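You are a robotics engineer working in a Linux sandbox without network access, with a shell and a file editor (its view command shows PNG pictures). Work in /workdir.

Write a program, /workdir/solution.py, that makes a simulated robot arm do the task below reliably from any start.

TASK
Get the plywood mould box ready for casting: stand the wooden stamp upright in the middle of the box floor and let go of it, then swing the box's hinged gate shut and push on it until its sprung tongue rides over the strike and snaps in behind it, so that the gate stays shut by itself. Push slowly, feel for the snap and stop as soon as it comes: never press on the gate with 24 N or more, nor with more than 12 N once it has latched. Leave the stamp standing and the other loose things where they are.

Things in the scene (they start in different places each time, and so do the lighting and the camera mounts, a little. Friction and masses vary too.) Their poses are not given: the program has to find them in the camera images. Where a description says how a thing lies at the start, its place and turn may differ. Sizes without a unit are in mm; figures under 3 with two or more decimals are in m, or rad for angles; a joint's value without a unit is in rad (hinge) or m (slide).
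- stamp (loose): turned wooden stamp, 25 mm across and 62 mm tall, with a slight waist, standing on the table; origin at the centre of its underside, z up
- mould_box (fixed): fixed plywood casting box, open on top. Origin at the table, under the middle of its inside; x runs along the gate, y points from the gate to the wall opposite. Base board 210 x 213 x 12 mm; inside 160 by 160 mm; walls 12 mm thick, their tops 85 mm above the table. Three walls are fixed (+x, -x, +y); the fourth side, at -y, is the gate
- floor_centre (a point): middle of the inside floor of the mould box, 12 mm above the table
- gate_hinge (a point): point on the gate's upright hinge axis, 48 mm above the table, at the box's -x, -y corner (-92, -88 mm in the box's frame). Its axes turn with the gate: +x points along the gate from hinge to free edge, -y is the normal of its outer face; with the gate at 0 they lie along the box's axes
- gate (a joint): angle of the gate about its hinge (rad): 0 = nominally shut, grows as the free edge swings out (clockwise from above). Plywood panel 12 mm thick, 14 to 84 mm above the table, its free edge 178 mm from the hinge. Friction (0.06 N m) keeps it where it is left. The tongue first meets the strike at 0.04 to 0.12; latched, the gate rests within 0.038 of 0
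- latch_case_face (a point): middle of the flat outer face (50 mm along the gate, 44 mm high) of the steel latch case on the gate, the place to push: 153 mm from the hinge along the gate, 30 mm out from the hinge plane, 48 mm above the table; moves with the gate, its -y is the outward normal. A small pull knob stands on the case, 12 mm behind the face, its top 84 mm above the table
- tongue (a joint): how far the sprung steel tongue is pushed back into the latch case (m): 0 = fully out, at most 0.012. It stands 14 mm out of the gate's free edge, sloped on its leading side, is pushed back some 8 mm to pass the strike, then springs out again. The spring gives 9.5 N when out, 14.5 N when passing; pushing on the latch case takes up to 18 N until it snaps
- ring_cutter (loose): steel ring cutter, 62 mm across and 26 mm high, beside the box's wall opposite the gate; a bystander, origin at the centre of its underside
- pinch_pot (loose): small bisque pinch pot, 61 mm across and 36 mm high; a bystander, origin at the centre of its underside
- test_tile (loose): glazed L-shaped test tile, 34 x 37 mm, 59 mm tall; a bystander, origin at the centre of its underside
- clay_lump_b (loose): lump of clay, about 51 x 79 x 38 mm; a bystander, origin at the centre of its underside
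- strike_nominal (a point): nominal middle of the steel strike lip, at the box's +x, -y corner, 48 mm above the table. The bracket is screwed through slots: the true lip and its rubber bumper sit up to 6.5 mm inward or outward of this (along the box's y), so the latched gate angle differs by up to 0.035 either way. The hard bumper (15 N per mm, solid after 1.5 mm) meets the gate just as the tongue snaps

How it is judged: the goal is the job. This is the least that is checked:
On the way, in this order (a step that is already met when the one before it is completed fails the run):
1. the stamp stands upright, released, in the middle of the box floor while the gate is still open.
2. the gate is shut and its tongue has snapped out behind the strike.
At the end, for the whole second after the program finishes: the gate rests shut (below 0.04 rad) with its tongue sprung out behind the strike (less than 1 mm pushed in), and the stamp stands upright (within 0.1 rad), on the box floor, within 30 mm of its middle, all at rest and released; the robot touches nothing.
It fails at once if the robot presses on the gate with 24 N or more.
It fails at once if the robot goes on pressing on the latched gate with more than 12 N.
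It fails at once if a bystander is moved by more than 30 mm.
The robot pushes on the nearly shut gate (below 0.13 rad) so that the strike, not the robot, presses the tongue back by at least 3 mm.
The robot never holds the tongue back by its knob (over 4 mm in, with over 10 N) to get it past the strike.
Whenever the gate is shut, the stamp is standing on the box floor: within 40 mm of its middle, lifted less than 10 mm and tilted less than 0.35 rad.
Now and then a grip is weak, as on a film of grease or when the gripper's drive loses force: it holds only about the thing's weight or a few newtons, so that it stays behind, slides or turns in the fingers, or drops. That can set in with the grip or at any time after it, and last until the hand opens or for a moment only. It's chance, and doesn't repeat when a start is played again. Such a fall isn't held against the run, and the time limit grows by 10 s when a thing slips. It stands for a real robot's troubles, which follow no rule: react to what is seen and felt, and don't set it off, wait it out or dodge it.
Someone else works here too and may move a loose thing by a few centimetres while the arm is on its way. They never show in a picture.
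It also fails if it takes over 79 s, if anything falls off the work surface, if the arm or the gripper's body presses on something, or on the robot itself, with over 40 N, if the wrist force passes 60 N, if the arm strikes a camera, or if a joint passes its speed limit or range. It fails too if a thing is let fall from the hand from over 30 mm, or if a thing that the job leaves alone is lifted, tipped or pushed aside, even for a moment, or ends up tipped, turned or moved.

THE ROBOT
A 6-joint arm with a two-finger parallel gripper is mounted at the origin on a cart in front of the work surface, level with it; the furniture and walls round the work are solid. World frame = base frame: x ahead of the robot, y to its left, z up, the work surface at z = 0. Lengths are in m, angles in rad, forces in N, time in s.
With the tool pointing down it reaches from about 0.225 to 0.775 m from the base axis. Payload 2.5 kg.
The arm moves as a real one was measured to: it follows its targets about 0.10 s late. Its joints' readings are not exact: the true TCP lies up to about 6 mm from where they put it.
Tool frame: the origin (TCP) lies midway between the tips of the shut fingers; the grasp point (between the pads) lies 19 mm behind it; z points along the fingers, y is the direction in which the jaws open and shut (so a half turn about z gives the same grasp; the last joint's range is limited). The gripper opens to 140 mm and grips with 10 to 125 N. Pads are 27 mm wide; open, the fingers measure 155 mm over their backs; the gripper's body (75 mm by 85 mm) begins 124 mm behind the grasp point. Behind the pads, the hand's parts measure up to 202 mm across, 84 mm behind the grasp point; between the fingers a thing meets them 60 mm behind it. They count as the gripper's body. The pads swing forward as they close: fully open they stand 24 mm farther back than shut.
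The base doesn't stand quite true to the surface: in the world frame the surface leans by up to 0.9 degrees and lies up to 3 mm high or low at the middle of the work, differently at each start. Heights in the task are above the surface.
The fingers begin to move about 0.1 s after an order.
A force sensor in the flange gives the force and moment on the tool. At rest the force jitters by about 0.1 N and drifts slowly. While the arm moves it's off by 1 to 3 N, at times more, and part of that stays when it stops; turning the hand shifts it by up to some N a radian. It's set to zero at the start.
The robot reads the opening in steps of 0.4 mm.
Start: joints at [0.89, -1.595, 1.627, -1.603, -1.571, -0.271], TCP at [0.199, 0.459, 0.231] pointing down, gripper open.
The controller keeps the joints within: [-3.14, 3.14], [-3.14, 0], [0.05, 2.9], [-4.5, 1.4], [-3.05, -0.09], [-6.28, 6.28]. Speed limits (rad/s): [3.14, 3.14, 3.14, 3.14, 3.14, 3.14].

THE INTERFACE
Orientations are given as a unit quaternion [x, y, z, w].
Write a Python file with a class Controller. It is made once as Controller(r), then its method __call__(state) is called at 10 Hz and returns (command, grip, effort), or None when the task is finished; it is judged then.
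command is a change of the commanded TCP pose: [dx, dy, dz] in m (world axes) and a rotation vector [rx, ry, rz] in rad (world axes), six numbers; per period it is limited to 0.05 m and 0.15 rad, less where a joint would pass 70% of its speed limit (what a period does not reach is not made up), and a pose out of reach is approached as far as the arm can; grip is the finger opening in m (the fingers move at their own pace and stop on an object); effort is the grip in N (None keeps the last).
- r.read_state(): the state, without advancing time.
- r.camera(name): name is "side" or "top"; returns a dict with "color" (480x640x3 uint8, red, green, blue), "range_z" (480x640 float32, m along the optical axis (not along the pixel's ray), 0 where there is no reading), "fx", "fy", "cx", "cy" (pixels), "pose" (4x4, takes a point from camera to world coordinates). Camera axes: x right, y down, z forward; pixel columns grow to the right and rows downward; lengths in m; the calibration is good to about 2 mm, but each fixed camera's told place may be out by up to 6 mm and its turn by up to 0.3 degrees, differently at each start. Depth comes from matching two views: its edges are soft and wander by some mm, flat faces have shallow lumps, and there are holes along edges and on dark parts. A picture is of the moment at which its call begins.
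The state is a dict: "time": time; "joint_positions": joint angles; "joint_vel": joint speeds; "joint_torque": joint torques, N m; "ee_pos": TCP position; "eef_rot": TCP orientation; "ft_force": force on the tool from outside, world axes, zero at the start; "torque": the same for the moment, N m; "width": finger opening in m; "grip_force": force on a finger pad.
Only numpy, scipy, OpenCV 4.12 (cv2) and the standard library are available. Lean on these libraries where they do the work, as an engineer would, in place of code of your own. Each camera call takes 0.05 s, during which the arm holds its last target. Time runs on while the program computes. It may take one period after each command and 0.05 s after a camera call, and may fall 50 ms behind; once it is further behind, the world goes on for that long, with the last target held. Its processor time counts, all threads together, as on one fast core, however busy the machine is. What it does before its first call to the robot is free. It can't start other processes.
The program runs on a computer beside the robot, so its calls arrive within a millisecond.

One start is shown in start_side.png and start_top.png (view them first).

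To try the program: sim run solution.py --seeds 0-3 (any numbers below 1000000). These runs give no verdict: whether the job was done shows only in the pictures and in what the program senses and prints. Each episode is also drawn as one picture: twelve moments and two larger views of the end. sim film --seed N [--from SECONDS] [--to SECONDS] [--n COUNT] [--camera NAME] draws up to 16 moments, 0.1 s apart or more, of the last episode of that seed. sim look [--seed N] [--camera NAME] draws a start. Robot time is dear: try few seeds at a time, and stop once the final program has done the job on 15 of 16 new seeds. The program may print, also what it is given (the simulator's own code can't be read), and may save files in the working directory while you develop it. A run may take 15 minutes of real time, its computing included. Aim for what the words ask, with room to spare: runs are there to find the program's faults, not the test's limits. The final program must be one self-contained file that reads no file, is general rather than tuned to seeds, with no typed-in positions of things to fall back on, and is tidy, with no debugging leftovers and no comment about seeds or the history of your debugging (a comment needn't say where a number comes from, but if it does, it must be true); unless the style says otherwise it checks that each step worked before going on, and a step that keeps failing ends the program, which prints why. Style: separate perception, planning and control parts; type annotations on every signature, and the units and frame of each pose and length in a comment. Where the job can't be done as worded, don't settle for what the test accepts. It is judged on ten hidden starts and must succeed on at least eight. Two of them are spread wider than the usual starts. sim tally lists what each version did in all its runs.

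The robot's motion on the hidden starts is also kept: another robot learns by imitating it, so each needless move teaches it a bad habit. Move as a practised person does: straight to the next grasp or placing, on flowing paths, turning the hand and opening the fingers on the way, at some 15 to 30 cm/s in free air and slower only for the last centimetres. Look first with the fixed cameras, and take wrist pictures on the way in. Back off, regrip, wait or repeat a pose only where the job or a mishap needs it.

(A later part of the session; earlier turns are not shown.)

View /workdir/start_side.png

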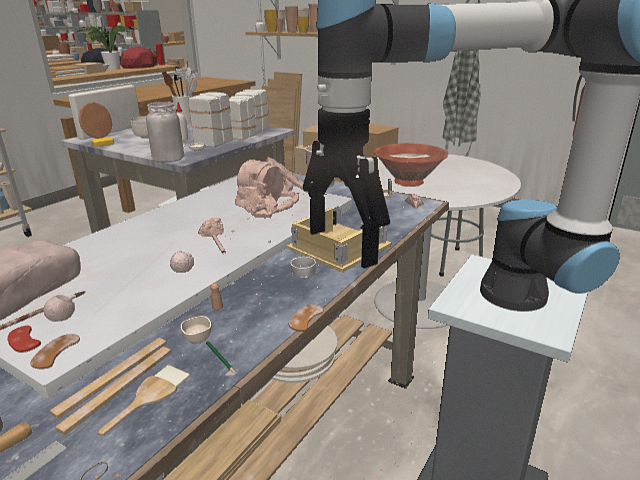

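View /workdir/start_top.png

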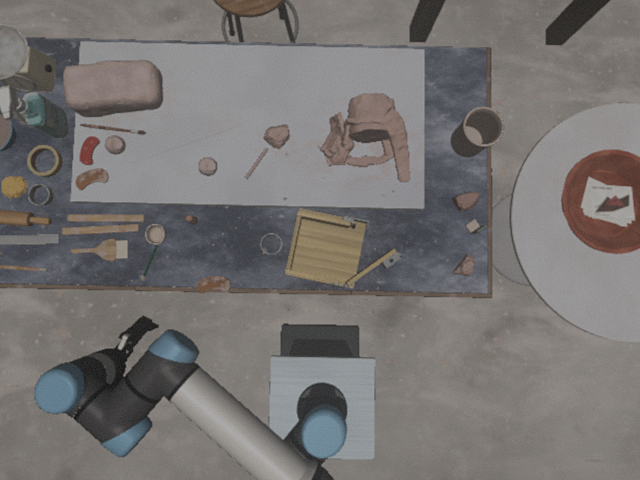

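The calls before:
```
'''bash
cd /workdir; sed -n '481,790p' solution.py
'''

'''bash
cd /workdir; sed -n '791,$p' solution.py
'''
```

```text
        self.mapped_stamp = self.stamp  # where the height map shows it
        self.heights = HeightMap(pictures["top"], self.table, self.table.height(hand.pos))
        self.box = fit_box(self.heights)
        self.ring = find_ring(pictures["top"], self.table, self.box)  # m, world xy
        self.filters = {name: WoodFilter.learnt(picture, self.table, self.stamp) for name, picture in pictures.items()}

    @property
    def can_follow(self) -> bool:
        """Whether the stamp was last known to stand in plain view of the side camera."""
        return self.seen_from_side and self.stamp.standing and not self.box.over_board(self.stamp.foot)

    def follow_stamp(self) -> bool:
        """Look for the standing stamp from the side, near its last place; False if it is not there."""
        picture = self._take("side")
        stamp, contrast = self._fit(picture, self.filters["side"](picture), self.table, self.stamp, 36)
        self.seen_from_side = contrast > self.GOOD_MATCH
        if self.seen_from_side:
            self.stamp = stamp
        return self.seen_from_side

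    def find_stamp(self) -> bool:
        """Look for the stamp anywhere, standing or lying, from above; False if it is not in full view."""
        top = self._take("top")
        wood = self.filters["top"](top)
        fits = [self._fit(top, wood, self.table, guess, 4)
                for blob in self._blobs(top, wood > 0.6, self.table) for guess in self._resting_poses(*blob)]
        stamp, contrast = max(fits, key=lambda fit: fit[1], default=(None, 0.0))
        if contrast > self.GOOD_MATCH:
            self.stamp = stamp if stamp.standing else self._refine_lying(top, wood, stamp)
        return contrast > self.GOOD_MATCH

    def _take(self, name: str) -> Picture:
        """A new picture from the camera `name`."""
        return Picture(self.camera(name), self.shifts[name])

    def _first_sight(self, top: Picture, wood: Array, table: Table) -> Stamp:
        """The stamp standing on the table, in the top picture."""
        heights = np.nan_to_num(table.height(top.cloud)).clip(0.0, None).astype(np.float32)
        slender = cv2.morphologyEx(heights, cv2.MORPH_TOPHAT, np.ones((15, 15), np.uint8)) > 0.02
        fits = [self._fit(top, wood, table, Stamp(table.point(xy, 0.0), UP), 5)
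                for xy, support, peak in self._blobs(top, slender & (wood > 0.4), table)
                if support < 0.02 and 0.03 < peak < 0.08]
        stamp, contrast = max(fits, key=lambda fit: fit[1], default=(None, 0.0))
        if contrast < self.GOOD_MATCH:
            raise TaskFailure("the stamp is not in view")
        return stamp

    def _resting_poses(self, xy: Array, support: float, peak: float) -> Iterator[Stamp]:
        """Ways the stamp could rest at world `xy` (m), seen to rise from height `support` to `peak` (m)."""
        if self.box.over_board(xy):
            support = FLOOR_HEIGHT
        elif support < 0.02:
            support = 0.0
        if peak > support + 0.03:
            yield Stamp(self.table.point(xy, support), UP)
        for heading in np.radians(np.arange(0, 180, 15)):
            yield Stamp.lying(self.table.point(xy, support), heading)

    def _refine_lying(self, top: Picture, wood: Array, rough: Stamp) -> Stamp:
        """Refine the lying stamp with both cameras: its heading, which end is the head, and any pitch."""
        side = self._take("side")
        side_wood = self.filters["side"](side)
        ground = rough.middle - LYING_HEIGHT * UP
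        fits = []
        for flip, turn, pitch in product((0.0, np.pi), np.radians(np.arange(-10, 11, 4)),
                                         np.radians([0, 12, -12, 24, -24, 34, -34])):
            guess = Stamp.lying(ground, rough.heading + flip + turn, pitch - STAMP_DROOP)
            stamp, contrast = self._fit(top, wood, self.table, guess, 3)
            fits.append((stamp, contrast + self._fit(side, side_wood, self.table, stamp, 1)[1] - 0.05 * bool(pitch)))
        return max(fits, key=lambda fit: fit[1])[0]

    @staticmethod
    def _blobs(top: Picture, mask: NDArray[np.bool_], table: Table) -> Iterator[tuple[Array, float, float]]:
        """Stamp-sized patches of `mask` in reach and not beside the arm: world xy, height around, own height (m)."""
        patches = cv2.morphologyEx(mask.astype(np.uint8), cv2.MORPH_OPEN, np.ones((3, 3), np.uint8))
        _, labels, stats, centroids = cv2.connectedComponentsWithStats(patches)
        for label in np.flatnonzero((stats[:, cv2.CC_STAT_AREA] > 12) & (stats[:, cv2.CC_STAT_AREA] < 260)):
            left, upper, width, depth, _ = stats[label]
            window = np.s_[max(upper - 6, 0):upper + depth + 6, max(left - 6, 0):left + width + 6]
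            heights = table.height(top.cloud[window])
            inside, valid = labels[window] == label, np.isfinite(heights)
            if not (inside & valid).any() or not (~inside & valid).any() or (heights > 0.11).any():
                continue
            support, peak = np.percentile(heights[~inside & valid], 30), np.percentile(heights[inside & valid], 95)
            xy = table.hit(top.origin, top.ray(centroids[label]), (support + peak) / 2)[:2]
            if support > -0.02 and peak > support + 0.008 and REACH[0] < np.linalg.norm(xy) < REACH[1]:
                yield xy, float(support), float(peak)

    @staticmethod
    def _fit(picture: Picture, wood: Array, table: Table, guess: Stamp, reach: int) -> tuple[Stamp, float]:
        """Slide `guess` at its height, by up to `reach` (px), onto the wood; also gives the contrast."""
        shift, contrast = match_outline(wood, picture.outline(guess.solids()), reach)
        ray = picture.ray(picture.project(guess.middle) + shift)
        middle = table.hit(picture.origin, ray, table.height(guess.middle))
        return replace(guess, foot=guess.foot + middle - guess.middle), contrast


# --------------------------------------------------------------------------------------------
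# Planning
# --------------------------------------------------------------------------------------------

FREE_SPEED = 0.26  # m/s
NEAR_SPEED = 0.10  # m/s, among things
TOUCH_SPEED = 0.01  # m/s, where a contact is expected
TURN_SPEED = 1.1  # rad/s
CLEAR_HEIGHT = WALL_HEIGHT + 0.032  # m, at which fingertips and stamp cross the box's walls


@dataclass(frozen=True)
class Waypoint:
    """A corner of a path, and how it is reached."""

    pose: Pose
    speed: float = FREE_SPEED  # m/s on the way here
    opening: float | None = None  # m on arrival; None leaves the fingers as they are
    rounding: float = 0.0  # m before and after the corner over which it is rounded off


@dataclass(frozen=True)
class Transfer:
    """A way to take the stamp and put it down in the box."""

    grasp: Pose  # on closing the fingers
    opening: float  # m, before closing and after letting go
    release: Pose  # on letting go
    stands: bool  # whether the stamp is left upright


def hand_rotation(jaw_heading: float, lean: float = 0.0) -> Rotation:
    """Fingers down, tool y level at `jaw_heading` (rad, world), then turned by `lean` (rad) about it."""
    return Rotation.from_euler("ZY", [jaw_heading - np.pi / 2, np.pi + lean])


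def turn_between(first: Rotation, second: Rotation) -> float:
    """The angle (rad) from one orientation to another."""
    return float((second * first.inv()).magnitude())


@cache
def hand_points(opening: float) -> Array:
    """Points (m, tool) spread over the pads, linkage, body and wrist at `opening` (m)."""
    tip, inner = -pad_setback(opening), opening / 2
    knuckle = 0.062 + opening / 5
    blocks = [(PAD_HALF_WIDTH, (side * inner, side * (inner + thickness)), (tip - end, tip - start))
              for side in (1.0, -1.0) for thickness, start, end in ((PAD_THICKNESS, 0.0, 0.04), (0.012, 0.04, 0.069))]
    blocks += [(0.0175, (-inner - 0.033, inner + 0.033), (tip - 0.1, tip - 0.069)),
               (0.0175, (-knuckle, knuckle), (-0.185, tip - 0.1)),
               (0.0375, (-0.0425, 0.0425), (-0.25, -0.143)),
               (0.06, (-0.06, 0.06), (-0.4, -0.25))]
    points = []
    for half_width, ys, zs in blocks:
        spacing = 0.008 if half_width < 0.02 else 0.014
        axes = [np.linspace(*ends, int(abs(ends[1] - ends[0]) / spacing) + 2)
                for ends in ((-half_width, half_width), ys, zs)]
        block = np.stack(np.meshgrid(*axes), axis=-1)
        shell = np.ones(block.shape[:3], bool)
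        shell[1:-1, 1:-1, 1:-1] = False
        points.append(block[shell])
    return np.vstack(points)


class Planner:
    """Chooses grasps and lays paths, from what perception knows at the time of its making."""

    MARGINS = ((0.014, 0.0), (0.008, 0.7), (0.003, 3.0))  # room left (m), its cost (rad of turning)
    PUSH_HEIGHT = 0.036  # m, of the fingertips on the latch case

    def __init__(self, seen: Perception, hand: Pose, last_joint: float) -> None:
        """Map the obstacles for paths that start at `hand`, with the last joint at `last_joint` (rad)."""
        self.hand, self.last_joint = hand, last_joint
        self.table, self.box, self.stamp = seen.table, seen.box, seen.stamp
        cells, cell = HeightMap.cells, HeightMap.CELL
        # Depth reads thin things too low, so whatever shows at all is taken to be as high as a small pot.
        grid = cv2.medianBlur(seen.heights.grid, 3)
        things = np.where(grid > 0.009, np.maximum(grid, 0.03), 0.0).astype(np.float32)
        cv2.circle(things, cells(seen.mapped_stamp.foot).tolist(), round(0.027 / cell), 0.0, cv2.FILLED)
        cv2.fillConvexPoly(things, cells(self.box.board(0.009)), 0.0)
        cv2.polylines(things, [cells(self.box.panels()[3])], False, 0.0, round(0.036 / cell))
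        cv2.circle(things, cells(seen.ring).tolist(), round(RING_RADIUS / cell), RING_HEIGHT, 1)
        board = cv2.fillConvexPoly(np.zeros_like(things), cells(self.box.board(0.0)), FLOOR_HEIGHT)
        self.swollen = []  # obstacle heights (m) grown by each of MARGINS
        for margin, _ in self.MARGINS:
            disc = cv2.getStructuringElement(cv2.MORPH_ELLIPSE, (2 * round(margin / cell) + 1,) * 2)
            self.swollen.append(np.maximum(cv2.dilate(things + margin / 2 * (things > 0), disc), board))

    def transfer(self) -> Transfer:
        """The handiest way to get the stamp into the middle of the box.

        A fallen stamp is taken with a leaning hand, so that a quarter turn stands it up. Where there
        is no room for that, it is first laid down in the box in such a way that there is.
        """
        if self.stamp.standing:
            transfer = self._standing_up(self._standing_grasps())
        else:
            transfer = self._standing_up(self._leaning_grasps()) or self._laying_down()
        if transfer is None:
            raise TaskFailure("there is no room for the hand to take the stamp where it is")
        return transfer

    def approach(self, transfer: Transfer) -> list[Waypoint]:
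        """To a point behind the grasp, from where the fingers slide straight in."""
        hand, grasp = self.hand, transfer.grasp
        behind, entry = grasp.backed_off(0.11), grasp.backed_off(0.055)
        if self.stamp.standing and np.linalg.norm(hand.pos - behind) < 0.09:
            behind[2] = np.clip(hand.pos[2], entry[2], behind[2])
        return [*self._cross(hand, Pose(behind, grasp.rot), 0.0, transfer.opening),
                Waypoint(Pose(entry, grasp.rot), 0.2)]

    def slide_in(self, transfer: Transfer) -> list[Waypoint]:
        """The last stretch to the grasp; slow at the end if the fingertips come near the surface."""
        grasp = transfer.grasp
        if self.stamp.standing:
            return [Waypoint(grasp, NEAR_SPEED)]
        return [Waypoint(Pose(grasp.backed_off(0.012), grasp.rot), 0.06), Waypoint(grasp, TOUCH_SPEED)]

    def carry(self, transfer: Transfer) -> list[Waypoint]:
        """From the grasp over the wall and down, slowing for the floor and ending a little below it."""
        grasp, release = transfer.grasp, transfer.release
        lifted = Pose(grasp.pos + 0.06 * UP, grasp.rot)
        hanging = self.table.height(release.pos) - FLOOR_HEIGHT
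        above = Pose(self.table.point(release.pos, CLEAR_HEIGHT + hanging + 0.002), release.rot)
        down = [Waypoint(Pose(release.pos + height * UP, release.rot), speed)
                for height, speed in ((0.032, 0.2), (0.004, 0.055), (-0.005, TOUCH_SPEED))]
        return [Waypoint(lifted, 0.18, rounding=0.024), *self._cross(lifted, above, hanging, None), *down]

    def withdraw(self, hand: Pose, opening: float | None) -> list[Waypoint]:
        """Off the stamp along the fingers, and on up until they clear the walls, at `opening` (m) by then."""
        off = hand.backed_off(0.045 if self.table.height(hand.pos) < CLEAR_HEIGHT - 0.045 else 0.0)
        top = self.table.point(off, max(CLEAR_HEIGHT, self.table.height(off)))
        return [Waypoint(Pose(off, hand.rot), 0.18, rounding=0.02), Waypoint(Pose(top, hand.rot), opening=opening)]

    def push_rotation(self, hand: Rotation) -> Rotation:
        """The turn for the whole swing that is nearest `hand`: the fingers' edge faces the shut gate."""
        turns = [hand_rotation(self.box.yaw + 0.05 + flip) for flip in (0.0, np.pi)]
        return min(turns, key=lambda turn: self._turning(hand, turn))

    def push_pose(self, angle: float, rot: Rotation) -> Pose:
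        """The shut fingers' outer corner on the latch case, with the gate at `angle` (rad)."""
        corner = self.box.gate_to_world(LATCH_FACE + [PAD_THICKNESS, 0.0], angle)
        xy = corner - turn_2d(self.box.yaw) @ [PAD_THICKNESS, PAD_HALF_WIDTH]
        return Pose(self.table.point(xy, self.PUSH_HEIGHT), rot)

    def push_direction(self, rot: Rotation) -> Array:
        """Unit vector (world) along which the latch case moves while the tongue rides the strike."""
        return unit(self.push_pose(0.0, rot).pos - self.push_pose(np.mean(STRIKE_MET), rot).pos)

    def swing_start(self, rot: Rotation) -> float:
        """The angle (rad) along the gate's swing at which the fingers come down behind it."""
        angles = self.box.gate + np.array([0.15, 0.11, 0.07])
        costs = [self._crowding(self.push_pose(angle, rot), 0.0) for angle in angles]
        if not np.isfinite(min(costs)):
            raise TaskFailure("there is no room for the fingers behind the gate")
        return float(angles[np.argmin(costs)])

    def to_gate(self, rot: Rotation) -> list[Waypoint]:
        """Over the gate to above the start of the swing, shutting the fingers on the way."""
        above = self.table.point(self.push_pose(self.swing_start(rot), rot).pos, CLEAR_HEIGHT)
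        return [Waypoint(Pose(above, rot), opening=0.0)]

    def swing(self, rot: Rotation) -> list[Waypoint]:
        """Down behind the gate, gently onto it and round the hinge, to just before the tongue can meet the strike."""
        start, touched, end = self.swing_start(rot), self.box.gate - 0.08, STRIKE_MET[1] + 0.02
        path = [Waypoint(self.push_pose(start, rot), 0.18, rounding=0.02),
                Waypoint(self.push_pose(max(touched, end), rot), 0.06)]
        path += [Waypoint(self.push_pose(angle, rot), 0.15) for angle in np.arange(touched - 0.05, end + 0.03, -0.05)]
        return [*path, Waypoint(self.push_pose(end, rot), 0.06)]

    def creep(self, rot: Rotation) -> Waypoint:
        """Slowly on, to well past the last angle at which the tongue can meet the strike."""
        return Waypoint(self.push_pose(STRIKE_MET[0] - 0.11, rot), 0.016)

    def _standing_grasps(self) -> Iterator[tuple[Pose, float, float]]:
        """Grasps from above, the stamp's weight hanging below the pads: pose, opening (m), penalty (rad)."""
        for heading in np.radians(np.arange(0, 360, 10)):
            rot = hand_rotation(heading)
            if turn_between(self.hand.rot, rot) < 1.7:
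                for (opening, narrow), (height, shallow) in product(((0.06, 0.0), (0.042, 0.8)),
                                                                    ((0.03, 0.0), (0.042, 1.0))):
                    yield Pose(self.stamp.foot + height * UP, rot), opening, narrow + shallow

    def _grasps_across(self, leans: Sequence[float], places: Sequence[float],
                       gaps: Sequence[float]) -> Iterator[tuple[Pose, float, float]]:
        """Grasps across the lying stamp: pose, opening (m), penalty (rad).

        The hand leans towards its head by each of `leans` (degrees), and may also roll a little about
        it, away from a wall. The pads' lowest part is at each of `places` (m from its middle towards its
        head), each of `gaps` (m) above its underside there.
        """
        along = unit(self.stamp.axis * [1.0, 1.0, 0.0])
        rise = self.stamp.axis[2] + STAMP_DROOP
        for (opening, narrow), lean, roll, side in product(((0.05, 0.0), (0.036, 0.8)), np.radians(leans),
                                                           (0.0, 0.17, -0.17), (1.0, -1.0)):
            rot = Rotation.from_rotvec(roll * along) * hand_rotation(self.stamp.heading + side * np.pi / 2, side * lean)
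            for place, gap in product(places, gaps):
                offset = place * (along * np.sqrt(1.0 - rise ** 2) + rise * UP)
                pose = self._low_pose(rot, opening, STAMP_RADIUS * 1.7, offset, gap - 0.001 * bool(roll))
                yield pose, opening, narrow + 30.0 * abs(place) + 9.0 * abs(roll) + 200.0 * (gap - gaps[0])

    def _grasps_endwise(self) -> Iterator[tuple[Pose, float, float]]:
        """Grasps on foot and head, for a stamp that lies along a wall: pose, opening (m), penalty (rad)."""
        across = unit(np.cross(UP, self.stamp.axis))
        for opening, aside, flip in product((0.084, 0.076), (0.0, 0.004, -0.004, 0.007, -0.007), (0.0, np.pi)):
            pose = self._low_pose(hand_rotation(self.stamp.heading + flip), opening, STAMP_HEIGHT, aside * across, 0.004)
            yield pose, opening, 2.5 + 100.0 * abs(aside)

    def _low_pose(self, rot: Rotation, opening: float, shut: float, offset: Array, gap: float) -> Pose:
        """The pose with the fingertips `offset` (m, world) from the lying stamp's middle, as low as they may go.

        They stay `gap` (m) above its underside while they close from `opening` to `shut` (m).
        """
```

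```text
        corners = rot.apply([[x * PAD_HALF_WIDTH, y * (width / 2 + PAD_THICKNESS), -pad_setback(width)]
                             for x, y, width in product((1, -1), (1, -1), (opening, shut))])
        edge = rot.apply([PAD_HALF_WIDTH, 0.0, 0.0])
        lower_edge = -edge * np.sign(edge[2]) if abs(edge[2]) > 0.002 else np.zeros(3)
        xy = (self.stamp.middle + offset - lower_edge)[:2]
        return Pose(np.append(xy, self.stamp.middle[2] + offset[2] - LYING_HEIGHT + gap - corners[:, 2].min()), rot)

    def _leaning_grasps(self) -> Iterator[tuple[Pose, float, float]]:
        """The grasps across the lying stamp from which it can be stood up."""
        return self._grasps_across((45, 40, 52), (0.0, -0.008, 0.008), (0.003,))

    def _ranked(self, grasps: Iterable[tuple[Pose, float, float]]) -> list[tuple[Pose, float]]:
        """The possible grasps (pose, opening in m), those with least turning and most room first."""
        costs = [(penalty + self._cost(self.hand, pose, opening), pose, opening) for pose, opening, penalty in grasps]
        return [option[1:] for option in sorted(costs, key=lambda option: option[0]) if np.isfinite(option[0])]

    def _releases(self, grasp: Pose, opening: float, goals: Iterable[tuple[Rotation, Array]]) -> list[Pose]:
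        """Possible poses, best first, that turn the held stamp by a goal's turn and put its foot there (m, world)."""
        poses = [Pose(foot + turn.apply(grasp.pos - self.stamp.foot), turn * grasp.rot) for turn, foot in goals]
        costs = [self._cost(grasp, pose, opening) + 0.9 * turn_between(pose.rot, self.push_rotation(pose.rot))
                 for pose in poses]
        return [poses[i] for i in np.argsort(costs) if np.isfinite(costs[i])]

    def _standing_up(self, grasps: Iterable[tuple[Pose, float, float]]) -> Transfer | None:
        """The best of `grasps` from which the stamp can be stood in the middle of the box, if any."""
        middle = self.table.point(self.box.centre, FLOOR_HEIGHT)
        righting = Rotation.align_vectors([UP], [self.stamp.axis])[0]
        goals = [(Rotation.from_rotvec(spin * UP) * righting, middle) for spin in np.radians(np.arange(0, 360, 15))]
        for grasp, opening in self._ranked(grasps):
            if releases := self._releases(grasp, opening, goals):
                return Transfer(grasp, opening, releases[0], True)
        return None

    def _laying_down(self) -> Transfer | None:
        """A way to lay the fallen stamp in the box so that a leaning hand has room to take it, if any."""
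        goals = []
        for heading in self.box.yaw + np.radians(np.arange(0, 360, 15)):
            spot = self.box.centre - 0.018 * turn_2d(heading)[:, 0]
            later = copy(self)
            later.stamp = Stamp.lying(self.table.point(spot, FLOOR_HEIGHT), heading)
            if any(penalty < 0.3 and self._reachable(pose, pose) and self._crowding(pose, opening) < 1.0
                   for pose, opening, penalty in later._leaning_grasps()):
                turn = Rotation.align_vectors([later.stamp.axis, UP], [self.stamp.axis, UP], [np.inf, 1.0])[0]
                goals.append((turn, later.stamp.foot))
        grasps = (*self._grasps_across((0, 20, -20), (0.0, -0.012, 0.012, -0.022, 0.022), (0.003, 0.0055)),
                  *self._grasps_endwise())
        for grasp, opening in self._ranked(grasps):
            if releases := self._releases(grasp, opening, goals):
                return Transfer(grasp, opening, releases[0], False)
        return None

    def _cost(self, start: Pose, end: Pose, opening: float) -> float:
        """Turning (rad) from `start` to `end`, plus the penalty for crowding there at `opening` (m)."""
        if not self._reachable(start, end):
            return np.inf
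        return self._turning(start.rot, end.rot) + self._crowding(end, opening)

    def _turning(self, start: Rotation, end: Rotation) -> float:
        """The turn (rad) from `start` to `end`, plus a penalty if it winds the last joint towards its stop."""
        first, second = (self.hand.rot.inv() * start).as_rotvec(), (start.inv() * end).as_rotvec()
        wound = abs(self.last_joint + first[2] + second[2])
        return float(np.linalg.norm(second)) + 3.0 * max(0.0, wound - 3.8) if wound < 5.5 else np.inf

    def _cross(self, start: Pose, end: Pose, hanging: float, opening: float | None) -> list[Waypoint]:
        """From `start` to `end`, straight but for rising over the box; a load hangs `hanging` (m) below."""
        shares = np.linspace(0.0, 1.0, 41)
        line = start.pos + shares[:, None] * (end.pos - start.pos)
        over_box = np.flatnonzero((self.box.panel_distance(line[:, :2]) < 0.055) | self.box.over_board(line))
        path = []
        for i in sorted(set(over_box[[0, -1]])) if len(over_box) else ():
            if self.table.height(line[i]) < CLEAR_HEIGHT + hanging:
                rot = Slerp([0.0, 1.0], Rotation.concatenate([start.rot, end.rot]))(shares[i])
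                path.append(Waypoint(Pose(self.table.point(line[i], CLEAR_HEIGHT + hanging), rot), rounding=0.04))
        return [*path, Waypoint(end, opening=opening, rounding=0.045)]

    def _crowding(self, pose: Pose, opening: float) -> float:
        """Penalty (rad of turning) for how near the hand at `opening` (m) is to obstacles; infinite on touching."""
        points = pose.to_world(hand_points(opening))
        cols, rows = HeightMap.cells(points).T
        heights = self.table.height(points)
        low = heights < WALL_HEIGHT + self.MARGINS[0][0]
        beside = self.box.panel_distance(points[low, :2]) - WALL_THICKNESS / 2
        room = np.maximum(beside, 2.0 * (heights[low] - WALL_HEIGHT)).min(initial=np.inf)
        for (margin, penalty), swollen in zip(self.MARGINS, self.swollen):
            if room > margin and (heights > swollen[rows, cols]).all():
                return penalty
        return np.inf

    @staticmethod
    def _reachable(start: Pose, end: Pose) -> bool:
        """Whether the wrist keeps off the table and the arm's column, and within its stretch, on the way to `end`."""
        shares = np.array([0.5, 0.75, 1.0])
        turns = Rotation.from_rotvec(shares[:, None] * (end.rot * start.rot.inv()).as_rotvec()) * start.rot
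        fingers = turns.apply(UP)
        wrists = start.pos + shares[:, None] * (end.pos - start.pos) - WRIST_BEHIND_TCP * fingers
        radii = np.linalg.norm(wrists[:, :2], axis=1)
        least = 0.28 + 0.11 * np.linalg.norm(fingers[:, :2], axis=1)  # m; a leaning hand folds the arm more
        return bool((radii > least).all() and radii.max() < 0.76 and wrists[:, 2].min() > 0.2)


def sample_path(start: Waypoint, path: Sequence[Waypoint]) -> list[tuple[Pose, float]]:
    """The pose and opening (m) for each control period along `path`, its corners rounded."""
    corners = [start, *path]
    places = np.array([corner.pose.pos for corner in corners])
    turns = Rotation.concatenate([corner.pose.rot for corner in corners])
    lengths = np.linalg.norm(np.diff(places, axis=0), axis=1) + 1e-9
    durations = np.maximum(lengths / [corner.speed for corner in path],
                           (turns[1:] * turns[:-1].inv()).magnitude() / TURN_SPEED)
    knots = np.concatenate([[0.0], np.cumsum(durations)])
    times = np.linspace(0.0, knots[-1], max(1, round(knots[-1] / PERIOD)) + 1)[1:]
    points = np.column_stack([np.interp(times, knots, column) for column in places.T])
    velocities = np.diff(places, axis=0) / durations[:, None]
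    for i in range(1, len(path)):
        legs = slice(i - 1, i + 1)
        half = np.min(np.minimum(corners[i].rounding / lengths[legs], 0.5) * durations[legs])
        if half > 0.0:
            bend = np.maximum(half - np.abs(times - knots[i]), 0.0) ** 2 / (4 * half)
            points += bend[:, None] * (velocities[i] - velocities[i - 1])
    openings = [start.opening]
    for corner in path:
        openings.append(openings[-1] if corner.opening is None else corner.opening)
    rotations = Slerp(knots, turns)(times)
    return [(Pose(point, rotations[i]), float(np.interp(times[i], knots, openings))) for i, point in enumerate(points)]


# --------------------------------------------------------------------------------------------
# Control
# --------------------------------------------------------------------------------------------


class Arm:
    """Turns paths into one command per period. Paths given one after another flow into each other."""

    SMOOTHING = np.array([1.0, 2.0, 2.0, 1.0]) / 6.0  # weights of the last path samples
    EFFORT = 15.0  # N

    def __init__(self, state: State) -> None:
        """Start at rest in the pose of `state`."""
        self.state = state
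        self.target = self.pose  # the pose last commanded
        self.opening = float(state["width"])  # m, last commanded
        self.recent = deque([self.target] * len(self.SMOOTHING), maxlen=len(self.SMOOTHING))
        self.forces: deque[Array] = deque([state["ft_force"]], maxlen=7)
        self.force_zero = np.zeros(3)  # N, world

    @property
    def pose(self) -> Pose:
        """The measured TCP pose."""
        return Pose(np.asarray(self.state["ee_pos"]), Rotation.from_quat(self.state["eef_rot"]))

    @property
    def heading_for(self) -> Pose:
        """The latest path sample, from which the next path starts."""
        return self.recent[-1]

    @property
    def force(self) -> Array:
        """Force on the tool (N, world) since the last `tare`."""
        return self.state["ft_force"] - self.force_zero

    def sense(self, state: State) -> None:
        """Take in this period's state."""
        self.state = state
        self.forces.append(state["ft_force"])

    def tare(self) -> None:
        """Take the readings of about half a second ago as zero: the sensor drifts, but a contact is sudden."""
        self.force_zero = np.mean(list(self.forces)[:4], axis=0)

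    def sudden_force(self) -> Array:
        """The force (N, world) that has come on within the last half second."""
        self.tare()
        return self.force

    def plot(self, path: Sequence[Waypoint]) -> list[tuple[Pose, float]]:
        """The samples of `path`, carrying on from the present one."""
        return sample_path(Waypoint(self.heading_for, opening=self.opening), path)

    def step(self, pose: Pose, opening: float) -> Steps:
        """One period towards the path sample `pose`, at `opening` (m)."""
        self.recent.append(pose)
        self.opening = opening
        yield self._command(Pose(self.SMOOTHING @ [sample.pos for sample in self.recent],
                                 Rotation.concatenate([sample.rot for sample in self.recent]).mean(self.SMOOTHING)))

    def jump(self, pose: Pose, opening: float | None = None) -> Steps:
        """One period straight to `pose`, dropping whatever motion was under way; `opening` is in m."""
        self.recent.extend([pose] * len(self.SMOOTHING))
        yield from self.step(pose, self.opening if opening is None else opening)

    def follow(self, path: Sequence[Waypoint], until: Callable[[], bool] = bool, stop: bool = False) -> Steps:
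        """Move along `path`, and come to rest if `stop`. Returns True at once when `until` holds."""
        samples = self.plot(path)
        for pose, opening in samples + samples[-1:] * (len(self.SMOOTHING) - 1 if stop else 0):
            yield from self.step(pose, opening)
            if until():
                return True
        return False

    def come_to_rest(self) -> Steps:
        """Let the motion under way run out."""
        for _ in self.SMOOTHING:
            yield from self.step(self.heading_for, self.opening)

    def set_fingers(self, opening: float) -> Steps:
        """Move the fingers towards `opening` (m), until they are there or stop on something."""
        for period in range(25):
            before = self.state["width"]
            yield from self.step(self.heading_for, opening)
            width = self.state["width"]
            if abs(width - opening) < 0.004 or period >= 2 and abs(width - before) < 0.0005:
                return

    def _command(self, pose: Pose) -> Command:
        """The command that moves the target to `pose`."""
        change = np.concatenate([pose.pos - self.target.pos, (pose.rot * self.target.rot.inv()).as_rotvec()])
        self.target = pose
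        return change, self.opening, self.EFFORT


class Controller:
    """Runs the job step by step, checking each step and repeating it after a mishap."""

    STAMP_TRIES = 5
    HELD_WIDTH = 0.014  # m, the least finger opening with the stamp in the hand
    WEAK_GRIP = 4.5  # N on a pad
    BUMP_FORCE = 9.0  # N, a contact where none was planned
    FLOOR_FORCE = 3.0  # N
    PLACING_TOLERANCE = 0.02  # m from the middle of the floor

    LATCH_TRIES = 3
    STRIKE_FORCE = 4.0  # N, well above the hinge's friction and below the tongue's spring
    SNAP_DROP = 4.0  # N below the peak so far
    PUSH_LIMIT = 21.5  # N
    RIDE_LENGTH = (0.005, 0.018)  # m of push from meeting the strike: the least and the most before a snap
    SIDEWAYS_GIVE = np.array([2e-5, 2e-5, 0.6e-5])  # m per N and period, world

    seen: Perception  # made at the start of the job

    def __init__(self, r: Any) -> None:
        """`r` is the robot's interface."""
        self.arm = Arm(r.read_state())
        self.home = self.arm.pose  # leaves both cameras a clear view
        self.job = self._job(r.camera)

    def __call__(self, state: State) -> Command | None:
        """The next command, or None when the job is over."""
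        self.arm.sense(state)
        try:
            return next(self.job, None)
        except TaskFailure as failure:
            print(f"Stopped at {state['time']:.1f} s: {failure}.")
            return None

    def _job(self, camera: Callable[[str], dict[str, Any]]) -> Steps:
        """The whole job."""
        self.seen = Perception(camera, self.arm.pose, self.arm.opening)
        for _ in range(self.STAMP_TRIES):
            if (yield from self._move_stamp()):
                yield from self._go_to_gate()
                if self.seen.find_stamp() and self._stamp_placed():
                    break
            yield from self._look_for_stamp()
            if self._stamp_placed():
                yield from self._go_to_gate()
                break
        else:
            raise TaskFailure(f"the stamp did not get to stand in the box in {self.STAMP_TRIES} tries")
        yield from self._shut_gate()
        print("The stamp stands in the box and the gate is latched.")

    def _planner(self) -> Planner:
        """A planner for the scene as last seen and the arm as it is now."""
        return Planner(self.seen, self.arm.heading_for, float(self.arm.state["joint_positions"][5]))

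    def _note(self, event: str) -> None:
        """Report something that calls for a change of plan."""
        print(f"At {self.arm.state['time']:.1f} s {event}.")

    def _holding(self) -> bool:
        """Whether the fingers, told to shut, are stopped by the stamp."""
        return self.arm.state["width"] > self.HELD_WIDTH

    def _bumped(self) -> bool:
        """Whether the hand has just run into something."""
        return bool(np.linalg.norm(self.arm.sudden_force()) > self.BUMP_FORCE)

    def _blocked(self) -> bool:
        """Whether the hand has run into something for two readings running, which a mere tap does not last."""
        return self._bumped() and bool(np.linalg.norm(self.arm.forces[-2] - self.arm.force_zero) > self.BUMP_FORCE / 2)

    def _stamp_placed(self) -> bool:
        """Whether the stamp was last seen standing in the middle of the box."""
        stamp, box = self.seen.stamp, self.seen.box
        return stamp.standing and bool(np.linalg.norm(stamp.foot[:2] - box.centre) < self.PLACING_TOLERANCE)

    def _move_stamp(self) -> Steps:
        """Take the stamp and put it in the box. Returns whether it was let go of there, upright."""
        arm = self.arm
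        planner, transfer = yield from self._reach_for_stamp()
        delivered = transfer is not None and (yield from self._carry(planner, transfer))
        yield from arm.follow(planner.withdraw(arm.heading_for, transfer and transfer.opening))
        return delivered and transfer.stands

    def _reach_for_stamp(self) -> Steps:
        """Put the open fingers round the stamp, watching it on the way.

        Returns the planner last used and its transfer, which is None if the fingers did not get there.
        """
        arm, seen = self.arm, self.seen
        planner = self._planner()
        transfer = planner.transfer()
        samples = deque(arm.plot(planner.approach(transfer)))
        while samples:
            yield from arm.step(*samples.popleft())
            if seen.can_follow and len(samples) in (0, 5):
                if not seen.follow_stamp():
                    self._note("the stamp is no longer where it was")
                    return planner, None
                if np.linalg.norm(seen.stamp.foot - planner.stamp.foot) > 0.005:
                    self._note("the stamp has been moved")
                    planner = self._planner()
                    transfer = planner.transfer()
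                    samples = deque(arm.plot(planner.approach(transfer)))
        if (yield from arm.follow(planner.slide_in(transfer), self._bumped, stop=True)):
            short = np.linalg.norm(arm.pose.pos - transfer.grasp.pos)
            yield from arm.jump(Pose(arm.pose.pos + 0.002 * UP, arm.target.rot))
            if short > 0.006:
                self._note("the fingers ran into something")
                return planner, None
        return planner, transfer

    def _carry(self, planner: Planner, transfer: Transfer) -> Steps:
        """Grip the stamp, carry it down onto the box floor and let go. Returns whether it got there."""
        arm = self.arm

        def lost_or_down(at: Pose) -> bool:
            """Whether the stamp has left the fingers, or has met the surface while being lowered to `at`."""
            lowering = np.linalg.norm(arm.pose.pos - at.pos) < 0.04 and arm.target.pos[2] < arm.pose.pos[2]
            return not self._holding() or bool(lowering and arm.sudden_force()[2] > self.FLOOR_FORCE)

        def weak_at_lift_off() -> bool:
            """Whether the pads have lost their force while the stamp can still be put straight back."""
            return bool(arm.state["grip_force"] < self.WEAK_GRIP and arm.pose.pos[2] - transfer.grasp.pos[2] < 0.02
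                        and np.linalg.norm(arm.pose.pos[:2] - transfer.grasp.pos[:2]) < 0.003)

        yield from arm.set_fingers(0.0)
        if self._holding() and not weak_at_lift_off():
            yield from arm.follow(planner.carry(transfer),
                                  lambda: lost_or_down(transfer.release) or weak_at_lift_off(), stop=True)
        weak = self._holding() and weak_at_lift_off()
        if weak:
            self._note("the grip is weak")
            yield from arm.jump(Pose(arm.pose.pos, transfer.grasp.rot))
            yield from arm.follow([Waypoint(transfer.grasp, 0.05)], lambda: lost_or_down(transfer.grasp), stop=True)
        if not self._holding():
            self._note("the stamp is not in the fingers")
            return False
        yield from arm.jump(arm.pose, transfer.opening)
        yield from arm.set_fingers(transfer.opening)
        return not weak

    def _look_for_stamp(self) -> Steps:
        """Find the stamp at rest, moving the arm out of the view as far as need be."""
        arm, seen = self.arm, self.seen
        yield from arm.come_to_rest()
        if seen.can_follow and seen.follow_stamp():
            return
        way_home = deque(arm.plot([Waypoint(self.home)]))
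        last, misses = None, 0
        for _ in range(30):
            if seen.find_stamp():
                if last is not None and np.linalg.norm((seen.stamp.middle - last.middle)[:2]) < 0.002:
                    return
                last = seen.stamp
                yield from arm.come_to_rest()
            elif way_home:
                for _ in range(min(4, len(way_home))):
                    yield from arm.step(*way_home.popleft())
            elif misses < 5:
                misses += 1
                yield from arm.come_to_rest()
            else:
                raise TaskFailure("the stamp is lost from view")
        raise TaskFailure("the stamp does not come to rest")

    def _go_to_gate(self) -> Steps:
        """Move to above the place behind the gate, which also uncovers the box."""
        planner = self._planner()
        yield from self.arm.follow(planner.to_gate(planner.push_rotation(self.arm.heading_for.rot)))

    def _shut_gate(self) -> Steps:
        """Swing the gate to, press it home and leave it."""
        arm, planner = self.arm, self._planner()
        rot = planner.push_rotation(arm.heading_for.rot)
        inward = planner.push_direction(rot)
        if (yield from arm.follow(planner.swing(rot), self._blocked)):
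            trouble = "the fingers were stopped before the gate came near the strike"
            yield from arm.jump(arm.pose)
        else:
            trouble = yield from self._latch(planner.creep(rot), inward)
        away = arm.target.pos - 0.01 * inward
        yield from arm.follow([Waypoint(Pose(away, rot), 0.08),
                               Waypoint(Pose(away - 0.015 * inward + 0.06 * UP, rot), 0.18)], stop=True)
        if trouble:
            raise TaskFailure(trouble)

    def _latch(self, creep: Waypoint, inward: Array) -> Steps:
        """Feel for the strike along `creep` and press along `inward` (world). Returns the trouble, or None.

        After a push without a clear snap the fingers draw back and feel again: a latched gate stays
        ahead of them, any other has sprung back.
        """
        arm = self.arm
        ridden_far = False
        for _ in range(self.LATCH_TRIES):
            if not (yield from arm.follow([creep], lambda: -arm.sudden_force() @ inward > self.STRIKE_FORCE, True)):
                return None if ridden_far else "the fingers did not feel the tongue meet the strike"
            strike = arm.pose.pos  # m, world
            if (yield from self._press(strike, inward)):
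                return None
            self._note("no clear snap was felt")
            if (arm.pose.pos - strike) @ inward > self.RIDE_LENGTH[0]:
                ridden_far = True
                creep = replace(creep, pose=Pose(arm.pose.pos - 0.002 * inward, creep.pose.rot))
            yield from arm.follow([Waypoint(Pose(strike - 0.008 * inward, creep.pose.rot), 0.03)], stop=True)
        return f"the gate did not latch in {self.LATCH_TRIES} tries"

    def _press(self, strike: Array, inward: Array) -> Steps:
        """Push along `inward` from `strike` (m, world), easing off at the snap. Returns whether that was clear.

        The fingers give way to sideways forces, which would only add friction to the push.
        """
        arm = self.arm
        peak = 0.0  # N
        while True:
            push, ridden = -arm.force @ inward, (arm.pose.pos - strike) @ inward  # N, m
            peak = max(peak, push)
            if (push < peak - self.SNAP_DROP or np.linalg.norm(arm.force) > self.PUSH_LIMIT
                    or (arm.target.pos - strike) @ inward > self.RIDE_LENGTH[1]):
                break
            speed = 0.005 if ridden < self.RIDE_LENGTH[0] else 0.0025  # m/s
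            give = (arm.force + push * inward) * self.SIDEWAYS_GIVE
            yield from arm.jump(Pose(arm.target.pos + inward * speed * PERIOD + give, arm.target.rot))
        yield from arm.jump(Pose(arm.target.pos - 0.002 * inward, arm.target.rot))
        return bool(-arm.force @ inward < peak / 3 and ridden > self.RIDE_LENGTH[0])
```

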